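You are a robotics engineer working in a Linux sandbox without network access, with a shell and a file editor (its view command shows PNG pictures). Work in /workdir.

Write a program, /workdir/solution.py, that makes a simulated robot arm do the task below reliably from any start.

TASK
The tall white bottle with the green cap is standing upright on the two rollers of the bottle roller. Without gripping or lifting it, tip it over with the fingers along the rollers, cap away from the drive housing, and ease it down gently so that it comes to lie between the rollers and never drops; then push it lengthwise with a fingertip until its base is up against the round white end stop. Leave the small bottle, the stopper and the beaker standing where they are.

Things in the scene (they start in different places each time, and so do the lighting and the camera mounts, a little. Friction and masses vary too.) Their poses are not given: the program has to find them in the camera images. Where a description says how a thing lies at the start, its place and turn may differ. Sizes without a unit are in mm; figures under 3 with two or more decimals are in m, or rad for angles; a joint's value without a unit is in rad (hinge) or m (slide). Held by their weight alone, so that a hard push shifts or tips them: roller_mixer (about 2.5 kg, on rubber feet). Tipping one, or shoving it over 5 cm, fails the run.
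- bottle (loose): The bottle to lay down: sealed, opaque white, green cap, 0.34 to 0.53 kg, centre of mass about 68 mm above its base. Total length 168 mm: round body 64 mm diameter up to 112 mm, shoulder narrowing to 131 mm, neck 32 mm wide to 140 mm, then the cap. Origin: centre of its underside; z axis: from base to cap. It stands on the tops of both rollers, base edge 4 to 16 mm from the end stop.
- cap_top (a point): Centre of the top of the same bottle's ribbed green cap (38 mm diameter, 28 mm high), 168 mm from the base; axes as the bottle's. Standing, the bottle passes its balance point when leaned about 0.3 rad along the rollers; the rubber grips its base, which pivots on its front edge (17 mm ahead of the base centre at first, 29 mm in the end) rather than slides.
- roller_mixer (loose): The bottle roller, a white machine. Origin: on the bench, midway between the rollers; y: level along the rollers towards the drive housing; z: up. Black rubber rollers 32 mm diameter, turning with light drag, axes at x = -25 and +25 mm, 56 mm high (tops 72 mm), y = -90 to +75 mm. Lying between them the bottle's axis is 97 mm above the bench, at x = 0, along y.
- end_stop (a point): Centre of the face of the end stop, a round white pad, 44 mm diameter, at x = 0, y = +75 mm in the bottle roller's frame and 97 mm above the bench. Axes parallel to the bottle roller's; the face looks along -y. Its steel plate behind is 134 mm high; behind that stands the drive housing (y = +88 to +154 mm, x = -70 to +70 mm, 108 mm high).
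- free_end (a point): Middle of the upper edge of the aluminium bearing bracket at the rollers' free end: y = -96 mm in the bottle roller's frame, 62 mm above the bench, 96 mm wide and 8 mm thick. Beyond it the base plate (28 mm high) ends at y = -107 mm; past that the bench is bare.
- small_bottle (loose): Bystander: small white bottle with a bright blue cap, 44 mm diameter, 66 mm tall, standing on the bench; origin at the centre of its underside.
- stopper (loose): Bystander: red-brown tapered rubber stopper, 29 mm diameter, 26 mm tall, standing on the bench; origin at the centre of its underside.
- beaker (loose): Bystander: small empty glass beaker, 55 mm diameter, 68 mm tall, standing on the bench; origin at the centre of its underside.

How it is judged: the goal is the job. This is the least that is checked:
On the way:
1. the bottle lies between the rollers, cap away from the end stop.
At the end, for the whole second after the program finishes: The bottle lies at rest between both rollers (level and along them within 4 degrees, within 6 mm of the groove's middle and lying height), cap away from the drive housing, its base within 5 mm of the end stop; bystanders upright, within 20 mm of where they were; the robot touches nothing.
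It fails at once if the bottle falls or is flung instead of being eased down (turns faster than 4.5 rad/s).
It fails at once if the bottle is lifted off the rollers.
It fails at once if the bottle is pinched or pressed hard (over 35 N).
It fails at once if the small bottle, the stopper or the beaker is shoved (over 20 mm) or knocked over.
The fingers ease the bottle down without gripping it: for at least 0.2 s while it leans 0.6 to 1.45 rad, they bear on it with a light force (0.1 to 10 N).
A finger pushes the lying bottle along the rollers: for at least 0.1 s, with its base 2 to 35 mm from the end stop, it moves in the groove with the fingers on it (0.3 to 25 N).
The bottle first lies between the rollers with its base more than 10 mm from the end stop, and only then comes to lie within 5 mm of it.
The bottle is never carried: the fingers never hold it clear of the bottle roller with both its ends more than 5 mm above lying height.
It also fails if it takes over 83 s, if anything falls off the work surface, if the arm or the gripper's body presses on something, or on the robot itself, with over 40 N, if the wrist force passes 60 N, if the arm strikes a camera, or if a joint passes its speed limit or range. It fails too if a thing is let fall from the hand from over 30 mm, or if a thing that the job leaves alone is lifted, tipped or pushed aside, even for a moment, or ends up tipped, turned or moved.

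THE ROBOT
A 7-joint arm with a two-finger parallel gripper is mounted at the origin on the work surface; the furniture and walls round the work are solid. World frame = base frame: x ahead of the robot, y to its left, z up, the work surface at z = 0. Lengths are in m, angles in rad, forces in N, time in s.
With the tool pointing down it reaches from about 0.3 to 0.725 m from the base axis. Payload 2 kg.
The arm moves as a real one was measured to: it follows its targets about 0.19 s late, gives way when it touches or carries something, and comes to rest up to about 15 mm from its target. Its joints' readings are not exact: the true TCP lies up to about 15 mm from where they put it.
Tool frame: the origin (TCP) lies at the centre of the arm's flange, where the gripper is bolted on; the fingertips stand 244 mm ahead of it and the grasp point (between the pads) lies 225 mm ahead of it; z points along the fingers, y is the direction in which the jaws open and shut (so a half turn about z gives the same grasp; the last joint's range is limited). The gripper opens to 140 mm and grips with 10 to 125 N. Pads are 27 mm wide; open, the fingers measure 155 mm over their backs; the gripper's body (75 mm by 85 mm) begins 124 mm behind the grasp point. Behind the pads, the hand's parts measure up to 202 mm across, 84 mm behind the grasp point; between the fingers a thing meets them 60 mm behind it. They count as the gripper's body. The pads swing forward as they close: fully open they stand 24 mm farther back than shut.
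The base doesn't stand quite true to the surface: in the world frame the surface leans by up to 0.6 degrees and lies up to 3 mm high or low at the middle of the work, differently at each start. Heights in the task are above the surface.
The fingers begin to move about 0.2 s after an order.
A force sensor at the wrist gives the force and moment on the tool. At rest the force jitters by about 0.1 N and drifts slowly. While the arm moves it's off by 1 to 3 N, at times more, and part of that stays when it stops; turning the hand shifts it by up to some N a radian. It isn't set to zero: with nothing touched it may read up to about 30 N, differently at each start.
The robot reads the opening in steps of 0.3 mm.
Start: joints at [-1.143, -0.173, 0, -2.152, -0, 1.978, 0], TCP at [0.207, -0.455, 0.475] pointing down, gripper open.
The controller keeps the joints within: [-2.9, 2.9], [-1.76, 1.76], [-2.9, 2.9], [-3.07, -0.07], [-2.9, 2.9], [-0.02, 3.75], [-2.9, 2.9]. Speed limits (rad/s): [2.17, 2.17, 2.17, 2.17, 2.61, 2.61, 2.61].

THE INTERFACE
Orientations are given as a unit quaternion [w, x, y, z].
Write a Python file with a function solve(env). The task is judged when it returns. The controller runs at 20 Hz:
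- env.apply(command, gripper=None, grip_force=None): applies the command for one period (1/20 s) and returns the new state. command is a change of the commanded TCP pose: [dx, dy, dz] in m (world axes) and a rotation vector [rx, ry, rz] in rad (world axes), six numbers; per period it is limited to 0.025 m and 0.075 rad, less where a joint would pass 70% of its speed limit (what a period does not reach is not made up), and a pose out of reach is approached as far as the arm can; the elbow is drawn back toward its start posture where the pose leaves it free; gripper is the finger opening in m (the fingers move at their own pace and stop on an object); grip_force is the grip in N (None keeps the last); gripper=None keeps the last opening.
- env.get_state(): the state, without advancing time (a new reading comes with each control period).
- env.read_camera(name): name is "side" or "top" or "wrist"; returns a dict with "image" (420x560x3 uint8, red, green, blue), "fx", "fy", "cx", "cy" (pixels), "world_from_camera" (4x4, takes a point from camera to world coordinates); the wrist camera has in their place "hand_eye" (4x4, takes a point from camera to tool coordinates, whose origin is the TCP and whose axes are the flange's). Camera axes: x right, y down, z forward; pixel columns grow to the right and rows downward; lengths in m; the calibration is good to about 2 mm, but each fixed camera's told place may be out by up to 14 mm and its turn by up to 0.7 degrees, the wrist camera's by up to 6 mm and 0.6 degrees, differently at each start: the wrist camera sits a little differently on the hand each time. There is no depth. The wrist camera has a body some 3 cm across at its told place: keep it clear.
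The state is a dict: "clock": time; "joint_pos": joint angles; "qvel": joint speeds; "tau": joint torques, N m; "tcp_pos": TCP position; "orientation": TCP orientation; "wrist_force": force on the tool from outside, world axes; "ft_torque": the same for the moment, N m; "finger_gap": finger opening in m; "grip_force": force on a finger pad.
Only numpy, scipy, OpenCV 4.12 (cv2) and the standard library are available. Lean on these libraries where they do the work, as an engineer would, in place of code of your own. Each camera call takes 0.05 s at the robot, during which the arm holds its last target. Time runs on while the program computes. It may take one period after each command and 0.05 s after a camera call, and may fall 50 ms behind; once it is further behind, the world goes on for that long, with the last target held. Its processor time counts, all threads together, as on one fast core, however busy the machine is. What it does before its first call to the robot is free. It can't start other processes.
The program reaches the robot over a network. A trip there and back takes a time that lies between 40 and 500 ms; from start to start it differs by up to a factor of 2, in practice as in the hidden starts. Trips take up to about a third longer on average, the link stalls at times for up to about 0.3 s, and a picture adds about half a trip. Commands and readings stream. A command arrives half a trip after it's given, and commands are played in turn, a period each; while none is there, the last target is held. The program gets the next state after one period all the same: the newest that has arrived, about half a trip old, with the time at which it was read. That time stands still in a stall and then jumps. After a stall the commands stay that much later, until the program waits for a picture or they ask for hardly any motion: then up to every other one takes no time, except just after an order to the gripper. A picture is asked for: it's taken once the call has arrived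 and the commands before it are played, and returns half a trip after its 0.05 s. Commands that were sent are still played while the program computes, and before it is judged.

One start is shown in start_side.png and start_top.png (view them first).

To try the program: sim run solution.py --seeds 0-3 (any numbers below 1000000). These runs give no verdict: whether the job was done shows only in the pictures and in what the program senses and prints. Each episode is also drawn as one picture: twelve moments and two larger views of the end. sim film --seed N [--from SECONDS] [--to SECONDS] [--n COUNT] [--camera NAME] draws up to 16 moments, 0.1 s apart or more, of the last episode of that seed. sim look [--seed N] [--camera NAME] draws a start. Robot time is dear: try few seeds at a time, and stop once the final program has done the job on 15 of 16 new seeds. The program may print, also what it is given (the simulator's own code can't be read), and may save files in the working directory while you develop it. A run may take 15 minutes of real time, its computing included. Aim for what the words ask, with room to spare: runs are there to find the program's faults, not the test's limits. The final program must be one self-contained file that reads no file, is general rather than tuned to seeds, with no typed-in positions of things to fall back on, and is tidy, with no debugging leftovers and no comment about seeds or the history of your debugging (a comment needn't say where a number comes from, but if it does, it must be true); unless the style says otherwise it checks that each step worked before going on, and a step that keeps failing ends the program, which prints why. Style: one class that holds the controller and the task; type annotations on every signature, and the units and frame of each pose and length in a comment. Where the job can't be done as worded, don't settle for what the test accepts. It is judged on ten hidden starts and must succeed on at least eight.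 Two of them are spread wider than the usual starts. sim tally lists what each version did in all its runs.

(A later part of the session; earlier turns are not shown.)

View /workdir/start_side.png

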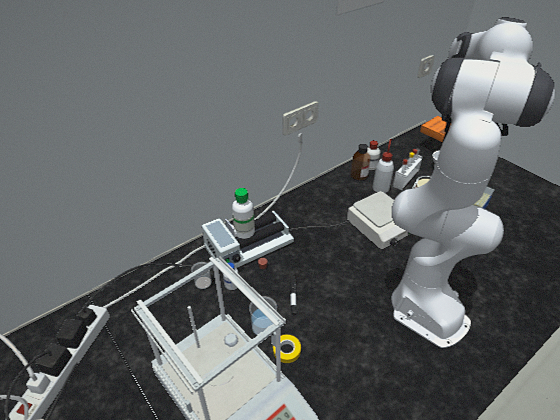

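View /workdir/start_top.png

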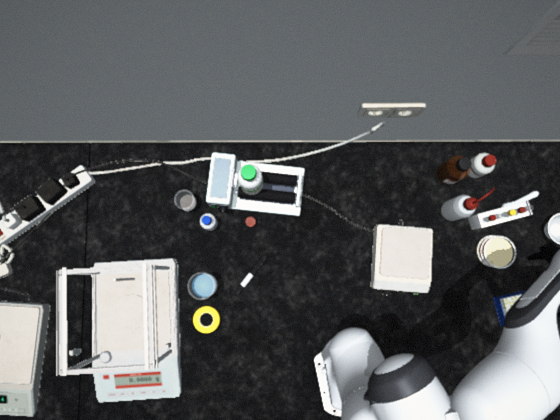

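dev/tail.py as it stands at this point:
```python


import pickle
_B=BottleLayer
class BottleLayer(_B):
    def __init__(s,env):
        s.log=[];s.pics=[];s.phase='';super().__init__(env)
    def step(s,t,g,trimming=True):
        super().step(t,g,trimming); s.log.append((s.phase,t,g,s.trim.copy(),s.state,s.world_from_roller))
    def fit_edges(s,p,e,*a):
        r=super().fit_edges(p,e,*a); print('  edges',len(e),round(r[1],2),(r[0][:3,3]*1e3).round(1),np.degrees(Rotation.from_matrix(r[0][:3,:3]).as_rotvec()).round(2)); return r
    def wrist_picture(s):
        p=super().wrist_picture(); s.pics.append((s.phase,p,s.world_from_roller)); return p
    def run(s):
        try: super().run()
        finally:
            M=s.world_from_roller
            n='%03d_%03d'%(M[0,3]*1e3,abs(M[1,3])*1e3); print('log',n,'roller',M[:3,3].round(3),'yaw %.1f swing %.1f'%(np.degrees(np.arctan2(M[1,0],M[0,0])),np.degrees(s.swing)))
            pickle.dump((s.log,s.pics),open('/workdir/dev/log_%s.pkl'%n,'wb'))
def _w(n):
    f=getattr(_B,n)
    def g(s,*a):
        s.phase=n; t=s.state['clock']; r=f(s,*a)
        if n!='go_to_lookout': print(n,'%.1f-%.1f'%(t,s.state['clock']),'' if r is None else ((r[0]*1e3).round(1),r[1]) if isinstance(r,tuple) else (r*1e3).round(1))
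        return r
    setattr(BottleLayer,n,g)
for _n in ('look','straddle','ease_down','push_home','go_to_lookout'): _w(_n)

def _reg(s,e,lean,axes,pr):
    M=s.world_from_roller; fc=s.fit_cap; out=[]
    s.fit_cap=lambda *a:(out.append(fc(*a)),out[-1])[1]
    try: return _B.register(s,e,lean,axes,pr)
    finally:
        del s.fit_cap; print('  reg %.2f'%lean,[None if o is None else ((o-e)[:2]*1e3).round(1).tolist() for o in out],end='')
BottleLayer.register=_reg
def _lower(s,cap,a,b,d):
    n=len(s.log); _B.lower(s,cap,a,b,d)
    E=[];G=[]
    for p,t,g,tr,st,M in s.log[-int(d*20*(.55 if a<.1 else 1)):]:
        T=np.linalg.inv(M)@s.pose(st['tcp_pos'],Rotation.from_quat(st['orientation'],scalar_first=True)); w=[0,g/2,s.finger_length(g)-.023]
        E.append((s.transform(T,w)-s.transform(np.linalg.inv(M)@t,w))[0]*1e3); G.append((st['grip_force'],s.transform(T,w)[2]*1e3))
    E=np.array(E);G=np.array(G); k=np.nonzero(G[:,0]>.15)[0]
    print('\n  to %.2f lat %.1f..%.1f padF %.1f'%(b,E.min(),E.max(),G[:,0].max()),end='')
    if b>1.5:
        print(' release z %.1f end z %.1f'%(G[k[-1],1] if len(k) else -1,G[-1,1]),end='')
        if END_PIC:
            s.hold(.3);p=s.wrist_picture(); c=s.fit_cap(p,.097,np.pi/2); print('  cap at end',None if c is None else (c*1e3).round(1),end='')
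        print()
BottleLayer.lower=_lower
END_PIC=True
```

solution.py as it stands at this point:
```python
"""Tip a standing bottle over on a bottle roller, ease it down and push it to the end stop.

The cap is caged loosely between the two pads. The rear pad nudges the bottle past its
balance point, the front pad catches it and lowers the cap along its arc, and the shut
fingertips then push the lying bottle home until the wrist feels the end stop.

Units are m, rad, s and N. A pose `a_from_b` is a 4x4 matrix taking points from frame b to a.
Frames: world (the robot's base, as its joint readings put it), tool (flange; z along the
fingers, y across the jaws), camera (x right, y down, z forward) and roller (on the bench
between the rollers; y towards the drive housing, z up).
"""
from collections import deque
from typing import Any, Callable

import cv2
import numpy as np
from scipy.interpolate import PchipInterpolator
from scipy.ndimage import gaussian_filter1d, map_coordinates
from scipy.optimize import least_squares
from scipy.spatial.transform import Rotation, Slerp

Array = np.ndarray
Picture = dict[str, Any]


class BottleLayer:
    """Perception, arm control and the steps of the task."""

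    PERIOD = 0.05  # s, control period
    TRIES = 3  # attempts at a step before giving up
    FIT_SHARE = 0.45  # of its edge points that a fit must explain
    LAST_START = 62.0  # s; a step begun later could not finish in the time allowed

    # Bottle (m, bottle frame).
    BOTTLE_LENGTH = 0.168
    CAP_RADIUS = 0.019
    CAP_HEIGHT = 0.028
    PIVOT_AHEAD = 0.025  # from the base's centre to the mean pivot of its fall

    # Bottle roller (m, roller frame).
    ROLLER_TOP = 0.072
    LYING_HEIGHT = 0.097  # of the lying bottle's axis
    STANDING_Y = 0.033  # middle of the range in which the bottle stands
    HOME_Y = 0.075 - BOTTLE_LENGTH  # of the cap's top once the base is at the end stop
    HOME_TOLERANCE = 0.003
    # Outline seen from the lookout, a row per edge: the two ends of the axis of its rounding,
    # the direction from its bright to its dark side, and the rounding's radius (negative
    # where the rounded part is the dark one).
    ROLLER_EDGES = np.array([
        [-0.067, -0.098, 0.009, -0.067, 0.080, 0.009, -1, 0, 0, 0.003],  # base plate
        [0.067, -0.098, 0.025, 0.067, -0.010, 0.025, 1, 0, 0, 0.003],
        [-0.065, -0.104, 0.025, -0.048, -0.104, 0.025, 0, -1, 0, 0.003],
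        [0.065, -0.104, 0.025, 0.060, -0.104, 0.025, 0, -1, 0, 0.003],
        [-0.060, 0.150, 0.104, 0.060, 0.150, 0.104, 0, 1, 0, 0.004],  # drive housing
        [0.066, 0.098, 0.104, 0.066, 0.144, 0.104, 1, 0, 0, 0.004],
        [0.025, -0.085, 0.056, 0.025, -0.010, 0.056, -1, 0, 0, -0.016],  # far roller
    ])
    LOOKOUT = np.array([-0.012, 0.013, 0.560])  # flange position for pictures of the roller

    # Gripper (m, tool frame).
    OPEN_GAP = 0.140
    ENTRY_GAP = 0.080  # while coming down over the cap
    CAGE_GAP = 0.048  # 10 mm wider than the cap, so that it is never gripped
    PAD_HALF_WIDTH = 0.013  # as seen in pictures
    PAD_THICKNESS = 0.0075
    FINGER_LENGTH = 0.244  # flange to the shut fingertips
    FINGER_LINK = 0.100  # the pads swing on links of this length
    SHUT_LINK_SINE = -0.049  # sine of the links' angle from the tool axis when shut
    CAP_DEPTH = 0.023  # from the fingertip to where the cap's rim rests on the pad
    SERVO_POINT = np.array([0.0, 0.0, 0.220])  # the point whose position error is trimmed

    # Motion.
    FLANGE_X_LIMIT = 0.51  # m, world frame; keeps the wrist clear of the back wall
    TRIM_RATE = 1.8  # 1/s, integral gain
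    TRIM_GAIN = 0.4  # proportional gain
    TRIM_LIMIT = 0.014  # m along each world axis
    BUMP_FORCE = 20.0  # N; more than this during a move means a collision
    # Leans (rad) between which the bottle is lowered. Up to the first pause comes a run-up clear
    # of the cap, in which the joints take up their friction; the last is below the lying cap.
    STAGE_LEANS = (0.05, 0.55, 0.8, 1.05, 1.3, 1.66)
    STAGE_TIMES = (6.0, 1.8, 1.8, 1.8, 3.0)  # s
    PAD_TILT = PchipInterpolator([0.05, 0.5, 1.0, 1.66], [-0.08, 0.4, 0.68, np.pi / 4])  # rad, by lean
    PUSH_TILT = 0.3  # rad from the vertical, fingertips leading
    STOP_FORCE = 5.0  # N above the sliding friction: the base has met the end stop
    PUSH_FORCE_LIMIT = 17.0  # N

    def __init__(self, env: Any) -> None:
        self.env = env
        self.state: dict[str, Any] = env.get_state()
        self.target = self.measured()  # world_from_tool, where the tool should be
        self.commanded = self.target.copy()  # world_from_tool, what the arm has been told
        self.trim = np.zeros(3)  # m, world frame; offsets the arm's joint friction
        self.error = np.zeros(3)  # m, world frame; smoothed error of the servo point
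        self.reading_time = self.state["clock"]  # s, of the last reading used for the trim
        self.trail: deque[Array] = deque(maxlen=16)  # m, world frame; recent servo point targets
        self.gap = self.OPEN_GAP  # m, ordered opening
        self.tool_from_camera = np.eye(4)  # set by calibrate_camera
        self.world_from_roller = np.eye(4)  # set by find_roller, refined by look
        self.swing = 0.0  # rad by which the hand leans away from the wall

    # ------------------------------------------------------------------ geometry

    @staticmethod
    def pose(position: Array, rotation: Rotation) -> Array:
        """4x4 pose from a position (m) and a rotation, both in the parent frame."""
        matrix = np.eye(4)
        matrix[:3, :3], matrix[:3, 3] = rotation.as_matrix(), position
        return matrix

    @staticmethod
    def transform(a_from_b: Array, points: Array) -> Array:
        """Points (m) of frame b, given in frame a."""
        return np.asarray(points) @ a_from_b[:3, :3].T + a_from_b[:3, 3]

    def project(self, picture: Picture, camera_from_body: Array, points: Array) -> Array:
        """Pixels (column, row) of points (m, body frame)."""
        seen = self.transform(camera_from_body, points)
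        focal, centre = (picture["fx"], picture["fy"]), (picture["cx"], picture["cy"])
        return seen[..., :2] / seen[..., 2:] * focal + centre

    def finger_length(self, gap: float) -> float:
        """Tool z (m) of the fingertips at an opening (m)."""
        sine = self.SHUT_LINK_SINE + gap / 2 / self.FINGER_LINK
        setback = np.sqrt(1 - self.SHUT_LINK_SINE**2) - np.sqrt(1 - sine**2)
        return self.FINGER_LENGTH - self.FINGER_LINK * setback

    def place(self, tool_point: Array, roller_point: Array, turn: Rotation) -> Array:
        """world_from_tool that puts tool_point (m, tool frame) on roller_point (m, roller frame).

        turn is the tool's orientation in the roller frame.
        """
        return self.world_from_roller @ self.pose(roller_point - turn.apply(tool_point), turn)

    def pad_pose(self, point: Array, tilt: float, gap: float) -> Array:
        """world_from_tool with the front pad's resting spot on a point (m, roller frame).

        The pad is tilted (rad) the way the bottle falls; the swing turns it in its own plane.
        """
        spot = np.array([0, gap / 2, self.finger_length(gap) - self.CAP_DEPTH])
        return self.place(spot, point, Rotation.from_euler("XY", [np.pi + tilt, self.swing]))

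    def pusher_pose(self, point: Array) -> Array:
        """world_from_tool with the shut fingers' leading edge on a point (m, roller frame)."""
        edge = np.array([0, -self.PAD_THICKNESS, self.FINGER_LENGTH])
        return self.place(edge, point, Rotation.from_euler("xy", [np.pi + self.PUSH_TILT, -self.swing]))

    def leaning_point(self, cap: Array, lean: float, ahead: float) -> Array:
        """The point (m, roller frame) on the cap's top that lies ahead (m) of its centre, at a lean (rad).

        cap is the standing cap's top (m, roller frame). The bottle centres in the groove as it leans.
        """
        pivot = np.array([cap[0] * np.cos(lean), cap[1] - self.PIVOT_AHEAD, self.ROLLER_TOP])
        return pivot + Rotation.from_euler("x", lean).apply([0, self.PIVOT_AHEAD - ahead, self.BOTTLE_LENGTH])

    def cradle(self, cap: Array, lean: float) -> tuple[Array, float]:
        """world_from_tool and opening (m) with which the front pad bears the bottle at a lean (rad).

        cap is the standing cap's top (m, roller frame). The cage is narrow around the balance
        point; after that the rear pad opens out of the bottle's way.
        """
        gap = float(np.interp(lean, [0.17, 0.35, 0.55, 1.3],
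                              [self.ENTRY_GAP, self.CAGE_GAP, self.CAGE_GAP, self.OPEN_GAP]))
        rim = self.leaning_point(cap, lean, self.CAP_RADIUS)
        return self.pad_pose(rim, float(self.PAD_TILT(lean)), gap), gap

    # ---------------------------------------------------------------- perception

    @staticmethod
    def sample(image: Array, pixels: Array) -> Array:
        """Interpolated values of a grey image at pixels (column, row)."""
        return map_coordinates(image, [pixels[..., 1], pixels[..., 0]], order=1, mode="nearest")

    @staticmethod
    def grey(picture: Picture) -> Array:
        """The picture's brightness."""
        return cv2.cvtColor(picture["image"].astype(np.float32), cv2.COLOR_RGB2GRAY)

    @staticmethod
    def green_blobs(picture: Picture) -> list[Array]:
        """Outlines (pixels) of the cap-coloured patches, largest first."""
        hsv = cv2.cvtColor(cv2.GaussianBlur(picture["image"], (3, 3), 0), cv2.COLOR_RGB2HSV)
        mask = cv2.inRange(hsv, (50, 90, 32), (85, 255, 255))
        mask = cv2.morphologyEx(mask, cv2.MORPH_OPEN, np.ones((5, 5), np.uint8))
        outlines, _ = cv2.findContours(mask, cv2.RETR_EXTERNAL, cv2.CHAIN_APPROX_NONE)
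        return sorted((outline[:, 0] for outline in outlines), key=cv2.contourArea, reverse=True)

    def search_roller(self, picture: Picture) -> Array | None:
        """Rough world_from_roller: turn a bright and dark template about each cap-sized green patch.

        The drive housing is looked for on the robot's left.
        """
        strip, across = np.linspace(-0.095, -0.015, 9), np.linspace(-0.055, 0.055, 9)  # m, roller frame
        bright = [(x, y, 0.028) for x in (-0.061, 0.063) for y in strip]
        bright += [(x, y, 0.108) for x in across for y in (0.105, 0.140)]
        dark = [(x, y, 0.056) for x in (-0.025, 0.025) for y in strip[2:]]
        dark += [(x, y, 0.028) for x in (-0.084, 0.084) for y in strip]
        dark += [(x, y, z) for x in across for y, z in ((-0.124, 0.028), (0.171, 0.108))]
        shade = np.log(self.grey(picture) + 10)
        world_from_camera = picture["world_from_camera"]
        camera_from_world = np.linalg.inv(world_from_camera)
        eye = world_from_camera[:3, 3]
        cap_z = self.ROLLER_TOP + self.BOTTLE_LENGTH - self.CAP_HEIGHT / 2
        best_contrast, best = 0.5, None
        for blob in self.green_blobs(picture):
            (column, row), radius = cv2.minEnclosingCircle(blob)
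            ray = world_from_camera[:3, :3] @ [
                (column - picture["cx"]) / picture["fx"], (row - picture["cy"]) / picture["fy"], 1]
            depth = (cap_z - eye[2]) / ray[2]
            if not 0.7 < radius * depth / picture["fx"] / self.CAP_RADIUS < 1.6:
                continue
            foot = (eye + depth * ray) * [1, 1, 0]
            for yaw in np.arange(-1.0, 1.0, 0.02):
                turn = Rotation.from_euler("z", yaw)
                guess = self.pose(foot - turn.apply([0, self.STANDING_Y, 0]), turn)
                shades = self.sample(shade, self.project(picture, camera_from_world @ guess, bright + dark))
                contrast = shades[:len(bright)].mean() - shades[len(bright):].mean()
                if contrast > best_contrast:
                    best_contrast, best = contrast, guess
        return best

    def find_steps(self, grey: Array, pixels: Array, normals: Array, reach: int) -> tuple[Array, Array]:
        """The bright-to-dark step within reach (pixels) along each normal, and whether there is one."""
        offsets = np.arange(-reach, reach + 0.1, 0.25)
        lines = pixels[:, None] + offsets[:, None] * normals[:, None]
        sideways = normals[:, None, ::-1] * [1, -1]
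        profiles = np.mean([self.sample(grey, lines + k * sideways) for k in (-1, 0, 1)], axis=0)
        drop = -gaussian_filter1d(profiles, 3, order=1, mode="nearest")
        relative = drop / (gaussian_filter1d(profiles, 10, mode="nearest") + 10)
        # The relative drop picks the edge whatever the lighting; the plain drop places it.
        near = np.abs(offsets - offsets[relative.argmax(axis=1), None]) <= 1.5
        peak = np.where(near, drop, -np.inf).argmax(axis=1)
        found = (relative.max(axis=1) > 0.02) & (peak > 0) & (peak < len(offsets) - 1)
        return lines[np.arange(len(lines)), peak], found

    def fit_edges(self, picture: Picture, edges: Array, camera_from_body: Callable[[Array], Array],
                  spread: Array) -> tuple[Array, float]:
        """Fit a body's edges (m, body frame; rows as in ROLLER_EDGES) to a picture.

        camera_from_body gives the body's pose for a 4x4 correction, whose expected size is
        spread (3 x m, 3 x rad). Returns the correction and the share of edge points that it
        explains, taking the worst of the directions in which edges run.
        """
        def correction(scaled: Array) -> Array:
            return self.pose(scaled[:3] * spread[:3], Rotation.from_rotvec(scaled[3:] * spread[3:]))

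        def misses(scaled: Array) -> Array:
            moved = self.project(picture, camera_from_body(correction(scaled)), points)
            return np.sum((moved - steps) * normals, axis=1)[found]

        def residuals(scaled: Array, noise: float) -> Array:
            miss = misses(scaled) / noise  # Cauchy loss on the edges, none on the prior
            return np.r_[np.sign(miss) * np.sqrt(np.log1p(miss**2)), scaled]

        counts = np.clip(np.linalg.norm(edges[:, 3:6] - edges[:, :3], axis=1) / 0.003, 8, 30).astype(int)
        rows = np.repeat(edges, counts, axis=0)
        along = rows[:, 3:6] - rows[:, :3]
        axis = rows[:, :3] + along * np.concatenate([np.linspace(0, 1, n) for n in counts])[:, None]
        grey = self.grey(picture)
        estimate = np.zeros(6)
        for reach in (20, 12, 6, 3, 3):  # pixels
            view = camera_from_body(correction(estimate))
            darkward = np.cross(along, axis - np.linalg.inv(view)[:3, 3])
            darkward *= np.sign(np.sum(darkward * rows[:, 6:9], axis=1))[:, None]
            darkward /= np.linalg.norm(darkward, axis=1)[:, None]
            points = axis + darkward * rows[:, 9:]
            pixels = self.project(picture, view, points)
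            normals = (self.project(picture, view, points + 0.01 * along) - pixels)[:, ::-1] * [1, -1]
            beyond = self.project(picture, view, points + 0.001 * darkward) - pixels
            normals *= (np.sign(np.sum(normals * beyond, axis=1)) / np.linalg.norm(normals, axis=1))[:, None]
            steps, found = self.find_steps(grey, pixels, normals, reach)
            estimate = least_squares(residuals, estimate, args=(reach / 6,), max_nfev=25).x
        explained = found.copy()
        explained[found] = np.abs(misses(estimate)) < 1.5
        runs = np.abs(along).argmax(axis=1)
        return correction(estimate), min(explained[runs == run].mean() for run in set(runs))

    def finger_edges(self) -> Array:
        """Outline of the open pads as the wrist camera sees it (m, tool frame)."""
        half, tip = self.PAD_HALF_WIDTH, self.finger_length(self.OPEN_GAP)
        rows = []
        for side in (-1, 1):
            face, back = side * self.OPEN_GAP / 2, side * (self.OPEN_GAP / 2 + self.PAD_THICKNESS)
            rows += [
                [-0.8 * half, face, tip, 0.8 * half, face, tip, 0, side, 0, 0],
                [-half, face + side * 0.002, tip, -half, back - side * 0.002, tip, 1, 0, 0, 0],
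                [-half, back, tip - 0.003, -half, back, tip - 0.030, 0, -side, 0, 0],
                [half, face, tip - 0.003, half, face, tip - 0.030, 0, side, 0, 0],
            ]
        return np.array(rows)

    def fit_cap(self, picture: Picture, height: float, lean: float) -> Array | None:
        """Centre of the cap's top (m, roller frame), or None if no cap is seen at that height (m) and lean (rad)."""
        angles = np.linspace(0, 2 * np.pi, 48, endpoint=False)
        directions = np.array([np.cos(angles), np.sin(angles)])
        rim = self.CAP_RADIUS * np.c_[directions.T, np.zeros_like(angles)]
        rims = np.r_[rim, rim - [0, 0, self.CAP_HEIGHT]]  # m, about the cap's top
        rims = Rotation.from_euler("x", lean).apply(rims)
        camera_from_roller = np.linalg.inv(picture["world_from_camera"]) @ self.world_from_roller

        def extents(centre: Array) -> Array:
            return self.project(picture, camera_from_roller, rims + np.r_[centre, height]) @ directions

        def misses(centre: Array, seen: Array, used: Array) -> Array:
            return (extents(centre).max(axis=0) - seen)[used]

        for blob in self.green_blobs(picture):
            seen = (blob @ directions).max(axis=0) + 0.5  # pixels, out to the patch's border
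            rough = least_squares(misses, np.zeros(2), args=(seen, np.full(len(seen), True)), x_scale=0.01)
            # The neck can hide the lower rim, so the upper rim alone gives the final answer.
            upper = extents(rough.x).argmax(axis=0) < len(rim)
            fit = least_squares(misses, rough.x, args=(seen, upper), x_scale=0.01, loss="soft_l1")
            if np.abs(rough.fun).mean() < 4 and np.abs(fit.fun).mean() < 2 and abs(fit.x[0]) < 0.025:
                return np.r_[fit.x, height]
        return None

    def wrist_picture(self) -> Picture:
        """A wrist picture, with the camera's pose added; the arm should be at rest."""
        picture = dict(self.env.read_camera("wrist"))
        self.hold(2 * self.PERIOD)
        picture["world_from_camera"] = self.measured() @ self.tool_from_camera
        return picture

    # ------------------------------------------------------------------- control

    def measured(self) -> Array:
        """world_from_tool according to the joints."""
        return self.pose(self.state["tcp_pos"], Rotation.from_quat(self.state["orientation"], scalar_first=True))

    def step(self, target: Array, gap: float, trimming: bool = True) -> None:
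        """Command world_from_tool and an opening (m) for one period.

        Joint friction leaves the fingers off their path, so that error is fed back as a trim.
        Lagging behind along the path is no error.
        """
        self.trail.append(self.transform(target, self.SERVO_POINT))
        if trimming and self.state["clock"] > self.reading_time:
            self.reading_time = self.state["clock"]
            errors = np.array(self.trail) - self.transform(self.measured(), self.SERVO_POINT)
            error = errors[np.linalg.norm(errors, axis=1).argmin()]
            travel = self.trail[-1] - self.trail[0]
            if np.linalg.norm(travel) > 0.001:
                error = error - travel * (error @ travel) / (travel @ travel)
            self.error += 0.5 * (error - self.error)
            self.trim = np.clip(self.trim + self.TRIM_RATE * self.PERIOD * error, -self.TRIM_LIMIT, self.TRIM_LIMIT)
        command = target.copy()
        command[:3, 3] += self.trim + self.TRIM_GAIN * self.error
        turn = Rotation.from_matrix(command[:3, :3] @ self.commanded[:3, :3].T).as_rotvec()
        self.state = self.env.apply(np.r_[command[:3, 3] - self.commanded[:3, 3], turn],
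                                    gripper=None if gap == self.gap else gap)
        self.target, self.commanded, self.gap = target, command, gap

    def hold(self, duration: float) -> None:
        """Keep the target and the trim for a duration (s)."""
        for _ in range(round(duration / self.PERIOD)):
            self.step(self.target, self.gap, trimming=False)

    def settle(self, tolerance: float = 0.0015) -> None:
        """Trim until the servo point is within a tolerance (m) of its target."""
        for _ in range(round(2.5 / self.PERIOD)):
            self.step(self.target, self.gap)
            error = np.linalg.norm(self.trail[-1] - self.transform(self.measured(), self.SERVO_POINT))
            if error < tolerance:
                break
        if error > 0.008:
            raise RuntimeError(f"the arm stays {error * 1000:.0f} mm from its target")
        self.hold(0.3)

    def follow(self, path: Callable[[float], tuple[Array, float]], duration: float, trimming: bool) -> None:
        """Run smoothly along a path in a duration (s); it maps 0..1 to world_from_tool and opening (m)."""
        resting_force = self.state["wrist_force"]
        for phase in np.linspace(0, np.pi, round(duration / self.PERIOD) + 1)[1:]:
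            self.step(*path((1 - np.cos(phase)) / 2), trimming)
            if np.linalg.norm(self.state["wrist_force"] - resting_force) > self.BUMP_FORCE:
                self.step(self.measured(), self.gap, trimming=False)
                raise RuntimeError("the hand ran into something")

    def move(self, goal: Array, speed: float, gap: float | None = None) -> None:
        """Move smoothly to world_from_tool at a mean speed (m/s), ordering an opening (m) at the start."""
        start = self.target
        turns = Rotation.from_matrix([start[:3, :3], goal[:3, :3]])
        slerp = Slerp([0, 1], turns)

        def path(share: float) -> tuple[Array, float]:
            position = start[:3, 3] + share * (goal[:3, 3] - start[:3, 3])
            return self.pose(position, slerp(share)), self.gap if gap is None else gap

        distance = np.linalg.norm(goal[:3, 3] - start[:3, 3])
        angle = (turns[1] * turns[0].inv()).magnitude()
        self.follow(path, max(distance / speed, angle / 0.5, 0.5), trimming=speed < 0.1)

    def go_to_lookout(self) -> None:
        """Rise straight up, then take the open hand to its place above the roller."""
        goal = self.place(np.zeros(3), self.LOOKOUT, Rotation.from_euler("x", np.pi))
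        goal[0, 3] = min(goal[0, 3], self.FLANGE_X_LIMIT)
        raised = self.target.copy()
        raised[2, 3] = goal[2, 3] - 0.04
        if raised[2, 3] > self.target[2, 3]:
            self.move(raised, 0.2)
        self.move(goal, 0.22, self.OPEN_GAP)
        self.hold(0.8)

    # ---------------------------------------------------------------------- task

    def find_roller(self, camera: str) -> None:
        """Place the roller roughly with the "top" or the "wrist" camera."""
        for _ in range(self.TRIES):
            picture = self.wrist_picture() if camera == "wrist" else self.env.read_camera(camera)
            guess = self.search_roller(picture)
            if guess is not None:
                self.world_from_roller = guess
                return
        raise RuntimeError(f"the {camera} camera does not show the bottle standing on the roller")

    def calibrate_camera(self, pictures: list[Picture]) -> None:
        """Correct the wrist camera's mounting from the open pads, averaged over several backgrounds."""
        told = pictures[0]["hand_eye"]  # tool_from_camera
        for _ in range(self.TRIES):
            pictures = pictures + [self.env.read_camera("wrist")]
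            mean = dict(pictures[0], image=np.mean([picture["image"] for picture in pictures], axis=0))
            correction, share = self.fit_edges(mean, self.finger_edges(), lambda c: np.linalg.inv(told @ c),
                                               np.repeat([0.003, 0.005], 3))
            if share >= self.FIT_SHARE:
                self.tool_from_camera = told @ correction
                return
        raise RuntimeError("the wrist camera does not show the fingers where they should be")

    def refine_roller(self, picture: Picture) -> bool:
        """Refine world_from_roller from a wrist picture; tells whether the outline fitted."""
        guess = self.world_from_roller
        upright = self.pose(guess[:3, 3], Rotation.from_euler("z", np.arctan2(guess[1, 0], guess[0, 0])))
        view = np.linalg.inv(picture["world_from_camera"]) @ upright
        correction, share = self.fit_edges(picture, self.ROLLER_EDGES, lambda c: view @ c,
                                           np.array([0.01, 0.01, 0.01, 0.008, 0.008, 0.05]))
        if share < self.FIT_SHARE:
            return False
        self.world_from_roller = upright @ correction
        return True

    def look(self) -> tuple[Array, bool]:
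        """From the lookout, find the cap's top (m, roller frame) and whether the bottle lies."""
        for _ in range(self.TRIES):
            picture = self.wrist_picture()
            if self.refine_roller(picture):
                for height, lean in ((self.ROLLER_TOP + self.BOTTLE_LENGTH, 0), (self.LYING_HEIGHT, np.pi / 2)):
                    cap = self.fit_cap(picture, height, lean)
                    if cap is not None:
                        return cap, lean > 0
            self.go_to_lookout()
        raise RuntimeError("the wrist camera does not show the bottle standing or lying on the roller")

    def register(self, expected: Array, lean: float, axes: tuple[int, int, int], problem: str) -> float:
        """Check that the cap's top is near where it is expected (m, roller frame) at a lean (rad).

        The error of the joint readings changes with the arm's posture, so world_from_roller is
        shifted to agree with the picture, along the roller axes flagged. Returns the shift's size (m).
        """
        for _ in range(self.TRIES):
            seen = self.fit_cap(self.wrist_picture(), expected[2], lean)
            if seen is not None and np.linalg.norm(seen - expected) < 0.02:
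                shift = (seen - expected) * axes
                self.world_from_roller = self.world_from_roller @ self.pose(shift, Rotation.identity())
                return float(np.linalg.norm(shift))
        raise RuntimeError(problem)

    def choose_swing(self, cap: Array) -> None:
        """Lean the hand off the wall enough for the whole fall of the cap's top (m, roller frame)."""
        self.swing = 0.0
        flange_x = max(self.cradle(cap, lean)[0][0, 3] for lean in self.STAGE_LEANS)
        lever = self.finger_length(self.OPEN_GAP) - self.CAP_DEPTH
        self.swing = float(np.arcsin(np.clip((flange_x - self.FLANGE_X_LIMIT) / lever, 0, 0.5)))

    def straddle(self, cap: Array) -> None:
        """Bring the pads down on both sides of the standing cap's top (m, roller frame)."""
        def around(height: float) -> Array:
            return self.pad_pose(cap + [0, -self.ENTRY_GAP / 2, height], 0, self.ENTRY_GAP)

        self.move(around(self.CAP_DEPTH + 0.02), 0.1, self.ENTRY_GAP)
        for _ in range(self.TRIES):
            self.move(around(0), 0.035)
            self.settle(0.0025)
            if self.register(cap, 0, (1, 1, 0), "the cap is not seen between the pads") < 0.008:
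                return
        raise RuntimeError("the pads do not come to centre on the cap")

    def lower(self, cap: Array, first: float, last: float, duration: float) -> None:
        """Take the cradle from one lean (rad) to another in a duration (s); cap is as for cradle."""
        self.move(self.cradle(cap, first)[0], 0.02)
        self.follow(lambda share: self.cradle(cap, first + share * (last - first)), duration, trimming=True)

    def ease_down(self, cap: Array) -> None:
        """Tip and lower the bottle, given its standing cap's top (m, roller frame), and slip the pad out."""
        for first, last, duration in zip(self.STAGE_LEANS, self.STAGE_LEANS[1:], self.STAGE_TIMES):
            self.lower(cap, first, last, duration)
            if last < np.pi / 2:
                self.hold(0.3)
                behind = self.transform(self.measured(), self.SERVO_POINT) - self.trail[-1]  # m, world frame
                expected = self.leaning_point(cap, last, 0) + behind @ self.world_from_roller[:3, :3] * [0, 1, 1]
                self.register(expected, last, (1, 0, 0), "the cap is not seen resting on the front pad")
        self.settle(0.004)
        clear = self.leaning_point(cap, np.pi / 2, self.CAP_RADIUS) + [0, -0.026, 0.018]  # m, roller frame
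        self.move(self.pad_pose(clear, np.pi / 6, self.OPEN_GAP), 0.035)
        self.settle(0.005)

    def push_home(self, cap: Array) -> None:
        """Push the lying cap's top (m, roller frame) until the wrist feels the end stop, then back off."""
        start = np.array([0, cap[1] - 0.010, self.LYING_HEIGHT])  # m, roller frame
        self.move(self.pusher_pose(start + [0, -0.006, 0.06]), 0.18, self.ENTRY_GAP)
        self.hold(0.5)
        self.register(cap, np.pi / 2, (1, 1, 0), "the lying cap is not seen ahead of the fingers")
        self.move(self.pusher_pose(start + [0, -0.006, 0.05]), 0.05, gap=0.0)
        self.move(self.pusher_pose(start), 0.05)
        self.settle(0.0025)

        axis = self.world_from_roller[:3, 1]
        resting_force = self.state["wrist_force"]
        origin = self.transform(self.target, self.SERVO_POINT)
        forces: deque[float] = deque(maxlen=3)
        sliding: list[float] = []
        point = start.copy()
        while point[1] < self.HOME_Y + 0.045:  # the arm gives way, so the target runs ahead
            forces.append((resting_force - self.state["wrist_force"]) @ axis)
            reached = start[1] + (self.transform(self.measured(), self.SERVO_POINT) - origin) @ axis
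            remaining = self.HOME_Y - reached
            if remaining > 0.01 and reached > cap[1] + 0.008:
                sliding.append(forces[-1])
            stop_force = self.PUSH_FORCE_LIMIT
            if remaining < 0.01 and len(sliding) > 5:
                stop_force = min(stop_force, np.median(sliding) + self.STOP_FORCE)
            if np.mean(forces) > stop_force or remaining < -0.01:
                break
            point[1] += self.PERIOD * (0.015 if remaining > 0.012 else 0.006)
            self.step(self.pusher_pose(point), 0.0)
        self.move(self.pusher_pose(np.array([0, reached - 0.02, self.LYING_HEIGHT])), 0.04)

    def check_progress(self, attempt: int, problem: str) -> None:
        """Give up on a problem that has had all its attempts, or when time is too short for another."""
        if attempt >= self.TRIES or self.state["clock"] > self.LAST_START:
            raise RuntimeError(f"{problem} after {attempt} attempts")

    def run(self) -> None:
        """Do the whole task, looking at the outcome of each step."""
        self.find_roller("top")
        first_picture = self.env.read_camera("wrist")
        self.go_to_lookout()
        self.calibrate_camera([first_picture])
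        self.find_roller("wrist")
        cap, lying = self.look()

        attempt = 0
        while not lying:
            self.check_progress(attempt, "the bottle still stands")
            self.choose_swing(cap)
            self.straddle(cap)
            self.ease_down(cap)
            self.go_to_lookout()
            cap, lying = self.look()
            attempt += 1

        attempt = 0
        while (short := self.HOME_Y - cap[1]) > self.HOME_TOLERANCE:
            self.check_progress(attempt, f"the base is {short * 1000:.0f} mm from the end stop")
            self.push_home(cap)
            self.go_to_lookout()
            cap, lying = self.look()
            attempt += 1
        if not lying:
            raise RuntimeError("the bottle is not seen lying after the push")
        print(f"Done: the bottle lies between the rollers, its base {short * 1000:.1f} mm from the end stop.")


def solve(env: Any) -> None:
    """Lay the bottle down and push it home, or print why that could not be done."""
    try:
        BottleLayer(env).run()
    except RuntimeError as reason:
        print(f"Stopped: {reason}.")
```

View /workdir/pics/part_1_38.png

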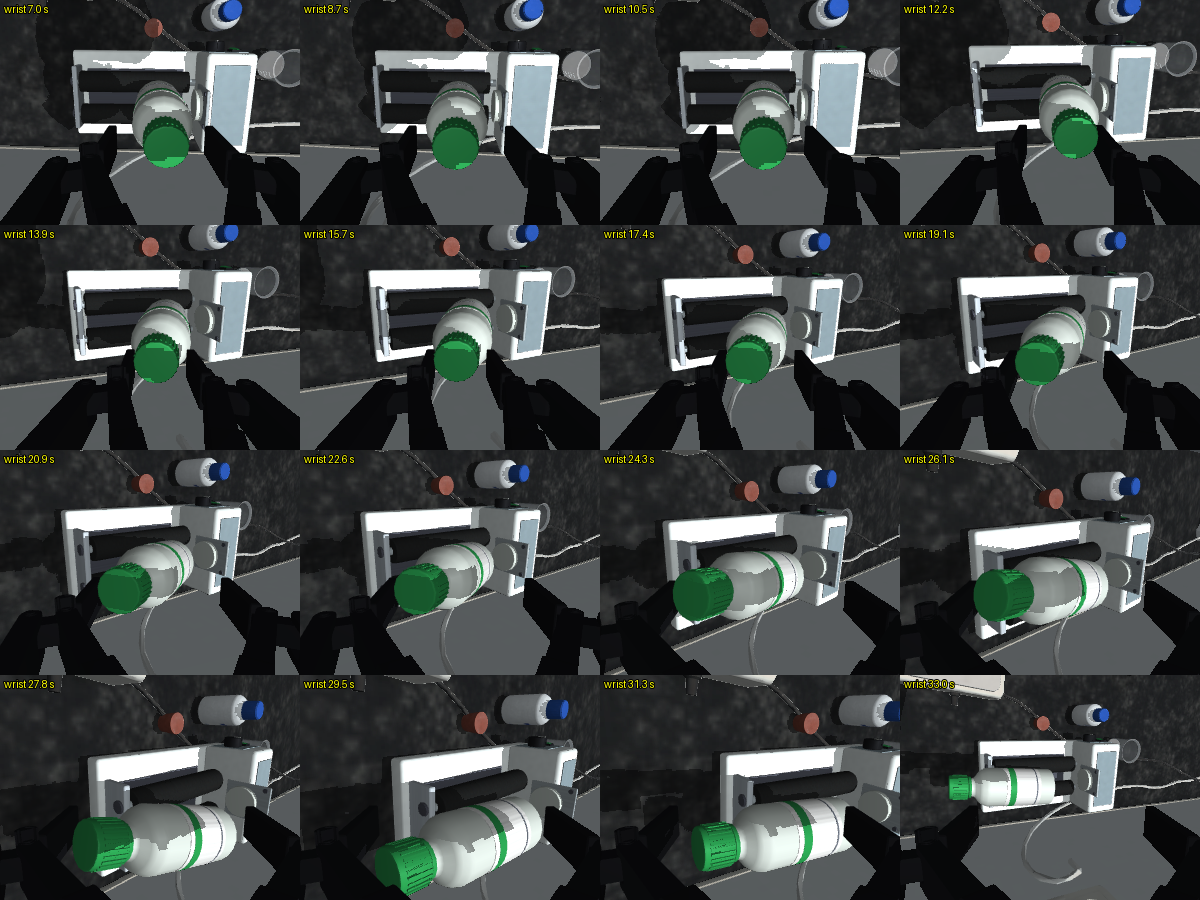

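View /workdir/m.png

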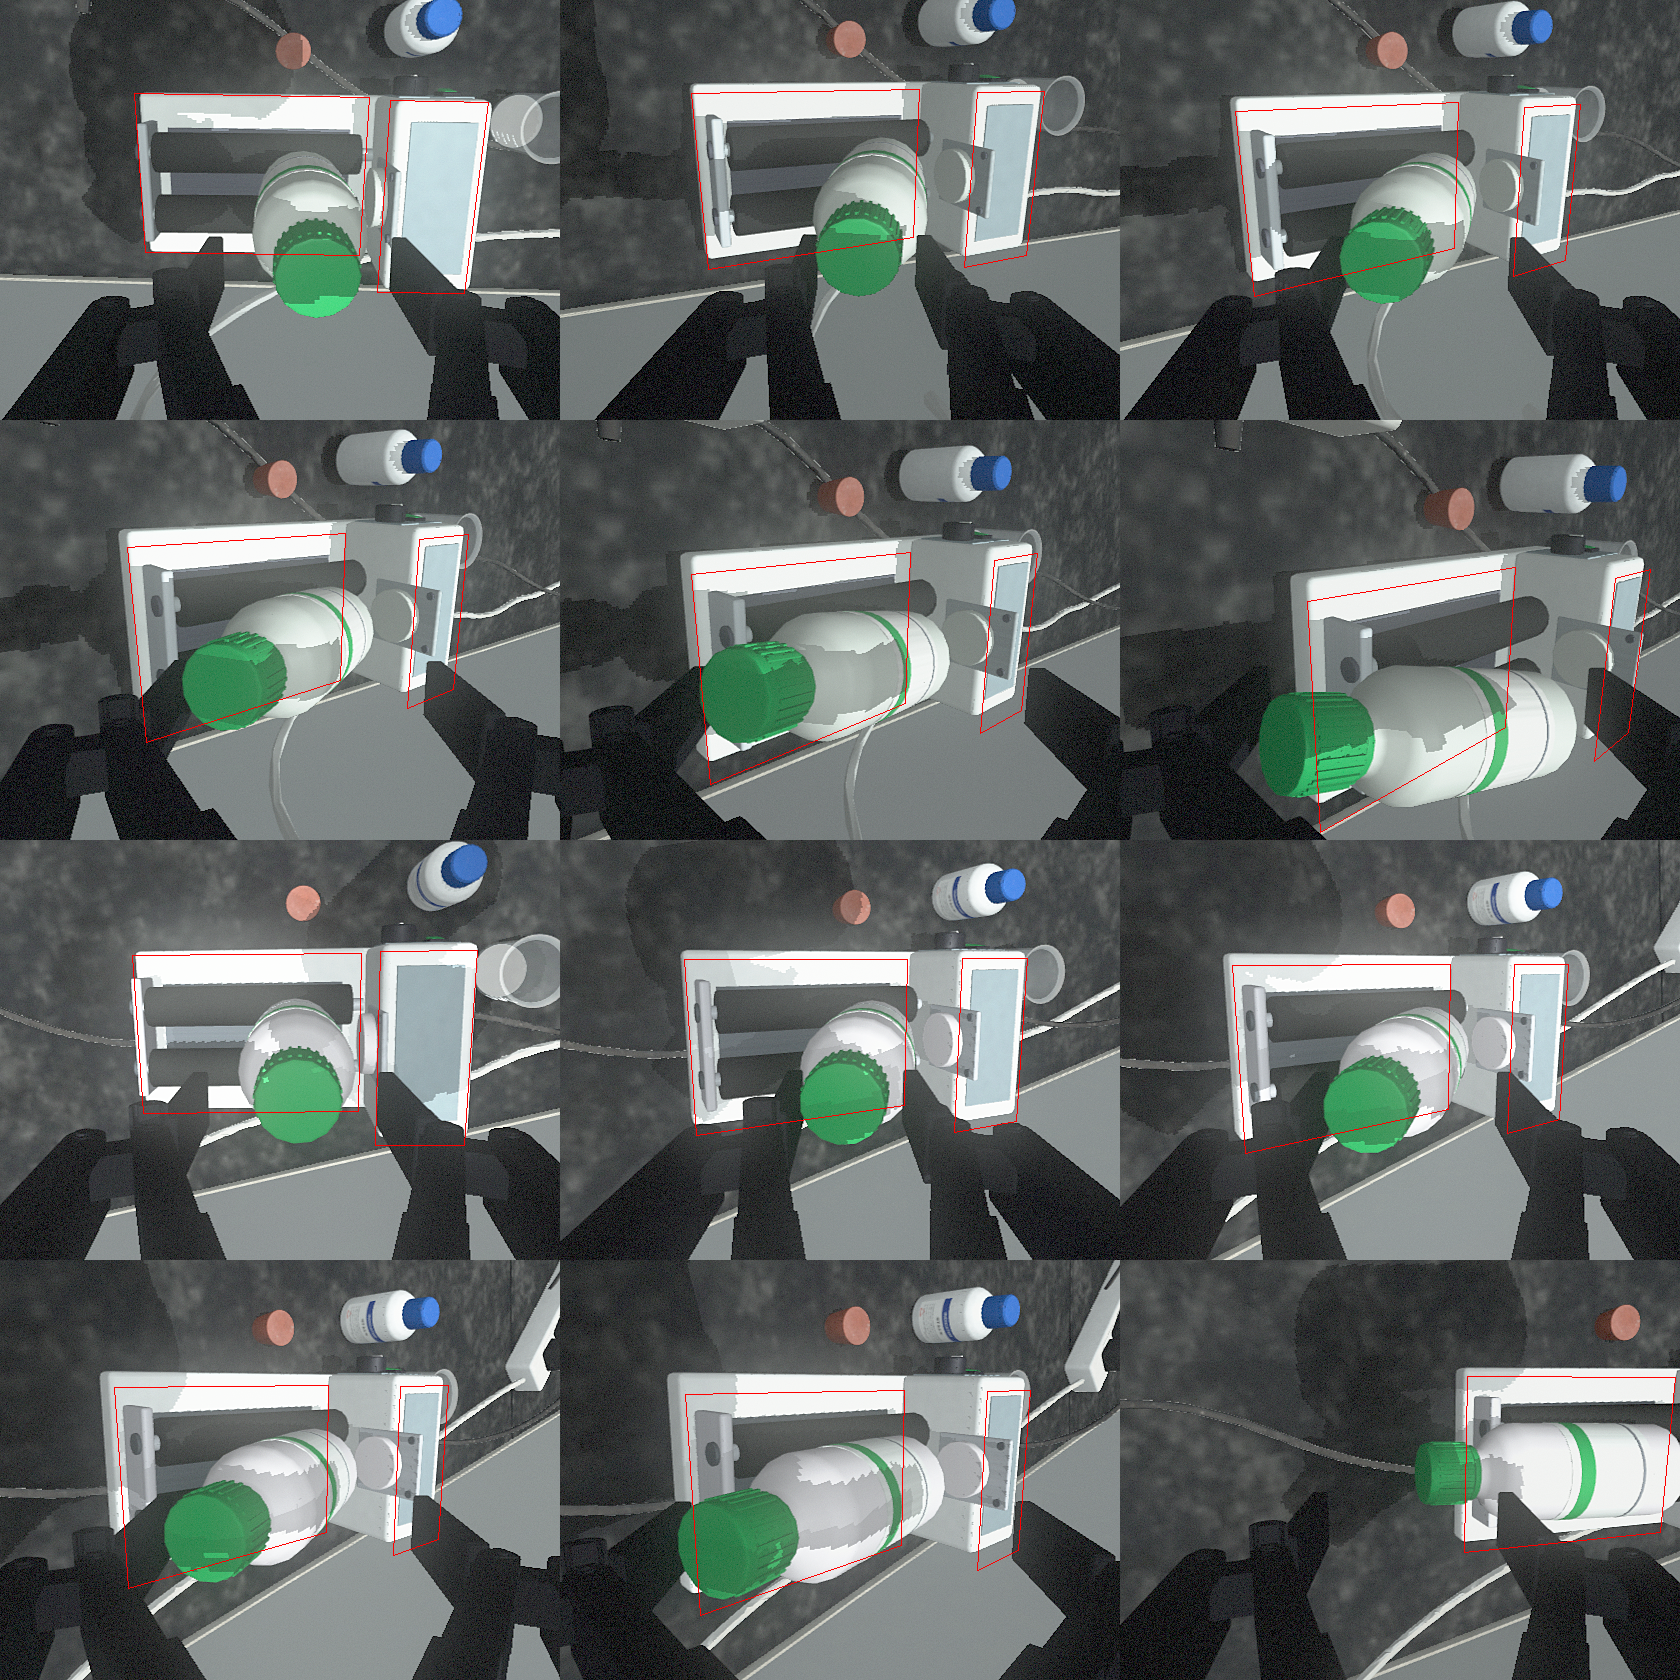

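```bash
cd /workdir; python3 - <<'E'
s=open('solution.py').read()
def rep(a,b):
    global s
    assert s.count(a)==1,a
    s=s.replace(a,b)
def between(a,b,new):
    global s
    i=s.index(a); j=s.index(b,i); s=s[:i]+new+s[j:]
between("    # Leans (rad) between","    PUSH_TILT =",'''    # Leans (rad) between which the bottle is lowered; at the last the pad is below the lying cap.
    STAGE_LEANS = (0.11, 0.3, 0.55, 0.85, 1.2, 1.66)
    STAGE_TIMES = (3.0, 3.0, 2.2, 2.2, 3.5)  # s
    PAD_TILT = PchipInterpolator([0.11, 0.5, 1.0, 1.66], [0.0, 0.38, 0.68, np.pi / 4])  # rad, by lean
''')
rep("ENTRY_GAP = 0.080  # while coming down over the cap","ENTRY_GAP = 0.100  # while coming down over the cap")
rep('''np.interp(lean, [0.17, 0.35, 0.55, 1.3],
                              [self.ENTRY_GAP, self.CAGE_GAP, self.CAGE_GAP, self.OPEN_GAP]))''','''np.interp(lean, [0.55, 1.3], [self.CAGE_GAP, self.OPEN_GAP]))''')
rep('''    SERVO_POINT''','''    WRIST_CENTRE = np.array([0.0, 0.0, -0.107])
    SERVO_POINT''')
rep('''        self.world_from_roller = np.eye(4)  # set by find_roller, refined by look
''','''        # The joint readings' error changes with posture, so the roller is placed twice:
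        self.surveyed = np.eye(4)  # world_from_roller as seen from the lookout
        self.world_from_roller = np.eye(4)  # the same, shifted to suit the present posture
''')
rep("                self.world_from_roller = guess\n","                self.world_from_roller = self.surveyed = guess\n")
rep("        self.world_from_roller = upright @ correction\n","        self.world_from_roller = self.surveyed = upright @ correction\n")
rep("        goal = self.place(np.zeros(3)","        self.world_from_roller = self.surveyed\n        goal = self.place(np.zeros(3)")
between("    def register(","    def choose_swing",'''    def shift_roller(self, shift: Array) -> None:
        """Move world_from_roller by a shift (m, roller frame)."""
        self.world_from_roller = self.world_from_roller @ self.pose(shift, Rotation.identity())

    def register_cap(self, expected: Array, lean: float) -> float:
        """Shift the roller so that the untouched cap's top is where expected (m, roller frame).

        lean (rad) is the bottle's. Returns the size of the shift (m).
        """
        for _ in range(self.TRIES):
            seen = self.fit_cap(self.wrist_picture(), expected[2], lean)
            if seen is not None and np.linalg.norm(seen - expected) < 0.025:
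                self.shift_roller(seen - expected)
                return float(np.linalg.norm(seen - expected))
        raise RuntimeError("the cap is not seen at the fingers")

    def register_groove(self, cap: Array, lean: float) -> None:
        """Shift the roller sideways to match its near edge, and check that the cap is in the cradle.

        The cap is no guide here, since it follows the pad. cap and lean are as for cradle.
        """
        for _ in range(self.TRIES):
            picture = self.wrist_picture()
            roller_from_tool = np.linalg.inv(self.world_from_roller) @ self.measured()
            roller_from_wrist = self.pose(self.transform(roller_from_tool, self.WRIST_CENTRE), Rotation.identity())
            wrist_from_roller = np.linalg.inv(roller_from_wrist)
            view = np.linalg.inv(picture["world_from_camera"]) @ self.world_from_roller @ roller_from_wrist
            correction, share = self.fit_edges(picture, self.ROLLER_EDGES[:1], lambda c: view @ c @ wrist_from_roller,
                                               np.array([0.005, 0.001, 0.001, 0.003, 0.01, 0.01]))
            expected = self.leaning_point(cap, lean, 0)
            seen = self.fit_cap(picture, expected[2], lean)
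            if share >= self.FIT_SHARE and seen is not None and abs(seen[1] - expected[1]) < 0.025:
                moved = self.transform(roller_from_wrist @ correction @ wrist_from_roller, expected)
                self.shift_roller((moved - expected) * [1, 0, 0])
                return
        raise RuntimeError("the cap is not seen in the fingers above the rollers")

''')
between("    def straddle(","    def lower(",'''    def straddle(self, cap: Array) -> None:
        """Bring the parted pads down around the standing cap's top (m, roller frame)."""
        above = self.cradle(cap, self.STAGE_LEANS[0])[0]
        above[2, 3] += self.CAP_DEPTH + 0.015
        self.move(above, 0.1, self.ENTRY_GAP)
        for _ in range(self.TRIES + 1):
            self.move(self.cradle(cap, self.STAGE_LEANS[0])[0], 0.035)
            self.settle(0.002)
            if self.register_cap(cap, 0) < 0.003:
                return
        raise RuntimeError("the pads do not come to centre on the cap")

''')
between("        for first, last, duration in zip","        self.settle(0.004)",'''        # The rear pad makes first contact by closing, while the arm is at rest and well centred.
        still = self.target
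        self.follow(lambda share: (still, self.ENTRY_GAP + share * (self.CAGE_GAP - self.ENTRY_GAP)), 1.5, False)
        for first, last, duration in zip(self.STAGE_LEANS, self.STAGE_LEANS[1:], self.STAGE_TIMES):
            self.lower(cap, first, last, duration)
            if last < np.pi / 2:
                self.hold(0.3)
                self.register_groove(cap, last)
''')
rep('''        self.register(cap, np.pi / 2, (1, 1, 0), "the lying cap is not seen ahead of the fingers")''','''        self.register_cap(cap * [0, 1, 1], np.pi / 2)''')
rep("0.06]), 0.18, self.ENTRY_GAP)","0.065]), 0.18, self.ENTRY_GAP)")
rep("and abs(fit.x[0]) < 0.025","and abs(fit.x[0]) < 0.03")
open('solution.py','w').write(s)

t=open('dev/tail.py').read()
i=t.index('def _reg');j=t.index('def _lower')
t=t[:i]+'''def _rc(s,e,lean):
    M=s.world_from_roller; r=_B.register_cap(s,e,lean); print('  cap shift',((np.linalg.inv(M)@s.world_from_roller)[:2,3]*1e3).round(1),end=''); return r
def _rg(s,cap,lean):
    M=s.world_from_roller; _B.register_groove(s,cap,lean); sh=(np.linalg.inv(M)@s.world_from_roller)[0,3]*1e3
    e=s.leaning_point(cap,lean,0); c=s.fit_cap(s.pics[-1][1],e[2],lean)
    pad=s.transform(np.linalg.inv(s.world_from_roller)@s.measured(),[0,s.gap/2,s.finger_length(s.gap)-.023])
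    print(' | shift %.1f cap x %.1f dy %.1f cap-pad %.1f'%(sh,c[0]*1e3,(c-e)[1]*1e3,(c-pad)[0]*1e3),end='')
BottleLayer.register_cap=_rc;BottleLayer.register_groove=_rg
'''+t[j:]
t=t.replace("*(.55 if a<.1 else 1)","").replace("r=super().fit_edges(p,e,*a); print(","r=super().fit_edges(p,e,*a)\n        if len(e)==1: print(' fit %.2f'%r[1],end=''); return r\n        print(")
open('dev/tail.py','w').write(t)
E
cat solution.py dev/tail.py > dev/run.py; for s in 38 14 20; do sim run dev/run.py --seeds $s; done
```

```text
seed 38: ran (55.88 s)
  peaks (forces smoothed over 0.04 s; joint_speed as a share of its limit): {'wrist_N': 8.72, 'joint_speed': 0.34}
  printed:
      edges 8 1.0 [-1.1 -2.9  1.3] [-0.2   0.05 -0.24]
      edges 7 1.0 [ 1.5 -1.2  2.7] [-1.56 -1.67 -1.52]
    look 4.4-4.6 (array([  2.7,  27.4, 240. ]), False)
      cap shift [-1.   3.6]  cap shift [ 0.2 -0.3]straddle 4.6-9.0 
    
      to 0.30 lat -0.6..3.2 padF 0.3 fit 1.00 | shift -1.5 cap x -3.2 dy 2.6 cap-pad -10.0
      to 0.55 lat -3.4..4.5 padF 0.1 fit 1.00 | shift -2.5 cap x -3.2 dy -1.0 cap-pad -7.7
      to 0.85 lat -2.5..1.9 padF 0.4 fit 1.00 | shift -3.1 cap x -2.6 dy -0.4 cap-pad -8.0
      to 1.20 lat -2.1..3.0 padF 0.7 fit 1.00 | shift -1.4 cap x -4.5 dy 1.6 cap-pad -6.7
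      to 1.66 lat -3.6..1.5 padF 0.9 release z 76.2 end z 72.4  cap at end [  -4.2 -163.7   97. ]
    ease_down 9.0-32.7 
      edges 7 0.75 [ 0.1 -0.1 -0.7] [-1.93 -1.56 -0.09]
    look 35.7-36.0 (array([  -1.9, -164. ,   97. ]), True)
      cap shift [-9.6  0.9]push_home 36.0-51.4 
      edges 7 0.89 [0.5 0.6 0.3] [-1.84 -1.51  0.02]
    look 54.1-54.5 (array([ -1.1, -94.5,  97. ]), True)
    Done: the bottle lies between the rollers, its base 1.5 mm from the end stop.
    log 530_024 roller [ 0.53  -0.024  0.002] yaw 0.8 swing 4.4
seed 38 drawn, picture: /workdir/pics/film_12_38.png
1 run
seed 14: ran (55.24 s)
  peaks (forces smoothed over 0.04 s; joint_speed as a share of its limit): {'wrist_N': 8.44, 'joint_speed': 0.38}
  printed:
      edges 8 1.0 [-1.2 -2.7  0.8] [-0.35  0.12  0.06]
      edges 7 0.96 [ 4.8 -6.5  0.6] [-1.78 -1.19  1.7 ]
    look 4.7-4.9 (array([  0.5,  32.2, 240. ]), False)
      cap shift [-0.7  4.8]  cap shift [ 0.1 -0.1]straddle 4.9-8.7 
    
      to 0.30 lat 0.1..1.2 padF 0.2 fit 1.00 | shift -1.8 cap x -1.6 dy 4.9 cap-pad -4.8
      to 0.55 lat -4.3..2.6 padF 1.1 fit 1.00 | shift -3.2 cap x -2.2 dy -3.1 cap-pad -5.3
      to 0.85 lat -2.3..2.7 padF 0.5 fit 1.00 | shift -3.4 cap x -1.7 dy -0.1 cap-pad -4.6
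      to 1.20 lat -2.6..1.9 padF 0.8 fit 1.00 | shift -2.1 cap x -2.0 dy 0.9 cap-pad -4.0
      to 1.66 lat -4.0..1.9 padF 1.1 release z 74.8 end z 72.8  cap at end [  -3.7 -158.4   97. ]
    ease_down 8.7-32.5 
      edges 7 0.75 [ 0.   0.9 -0.3] [-1.58 -1.44 -0.02]
    look 35.4-35.8 (array([  -1.2, -157.9,   97. ]), True)
      cap shift [-9.3  1.4]push_home 35.8-50.9 
      edges 7 0.88 [ 0.4 -0.3  0.3] [-1.89 -1.17  0.01]
    look 53.6-53.9 (array([ -1.5, -94.8,  97. ]), True)
    Done: the bottle lies between the rollers, its base 1.8 mm from the end stop.
    log 525_045 roller [0.525 0.046 0.001] yaw 6.3 swing 10.5
seed 14 drawn, picture: /workdir/pics/film_13_14.png
1 run
seed 20: ran (56.13 s)
  peaks (forces smoothed over 0.04 s; joint_speed as a share of its limit): {'wrist_N': 8.32, 'joint_speed': 0.32}
  printed:
      edges 8 1.0 [ 0.2 -0.3  2.8] [-0.16  0.01  0.2 ]
      edges 7 0.78 [ 4.5 -2.1  2.3] [-1.54 -1.6  -0.81]
    look 4.5-4.8 (array([1.00e-01, 2.85e+01, 2.40e+02]), False)
      cap shift [-1.9  3.2]  cap shift [ 0.1 -0.1]straddle 4.8-9.3 
    
      to 0.30 lat 1.0..1.5 padF 0.2 fit 1.00 | shift -1.1 cap x -1.9 dy 2.4 cap-pad -3.9
      to 0.55 lat -4.2..1.5 padF 0.2 fit 1.00 | shift -2.7 cap x -0.6 dy -1.9 cap-pad -2.6
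      to 0.85 lat -1.6..1.8 padF 0.5 fit 1.00 | shift -3.3 cap x 1.6 dy -0.2 cap-pad -1.6
      to 1.20 lat -2.2..2.6 padF 0.8 fit 1.00 | shift -2.0 cap x 1.3 dy 2.7 cap-pad -0.8
      to 1.66 lat -4.3..2.0 padF 1.0 release z 77.6 end z 73.0  cap at end [  -1.5 -160.4   97. ]
    ease_down 9.3-33.2 
      edges 7 0.75 [0.4 0.1 0.1] [-1.65 -1.62 -0.07]
    look 36.2-36.7 (array([  -0.4, -161.3,   97. ]), True)
      cap shift [-8.1  1. ]push_home 36.7-51.7 
      edges 7 0.83 [ 0.4  0.3 -0.1] [-1.85 -1.6   0.  ]
    look 54.4-54.8 (array([ -0.9, -94.1,  97. ]), True)
    Done: the bottle lies between the rollers, its base 1.1 mm from the end stop.
    log 502_012 roller [ 0.502 -0.012  0.002] yaw -2.0 swing 0.0
seed 20 drawn, picture: /workdir/pics/film_14_20.png
1 run
```

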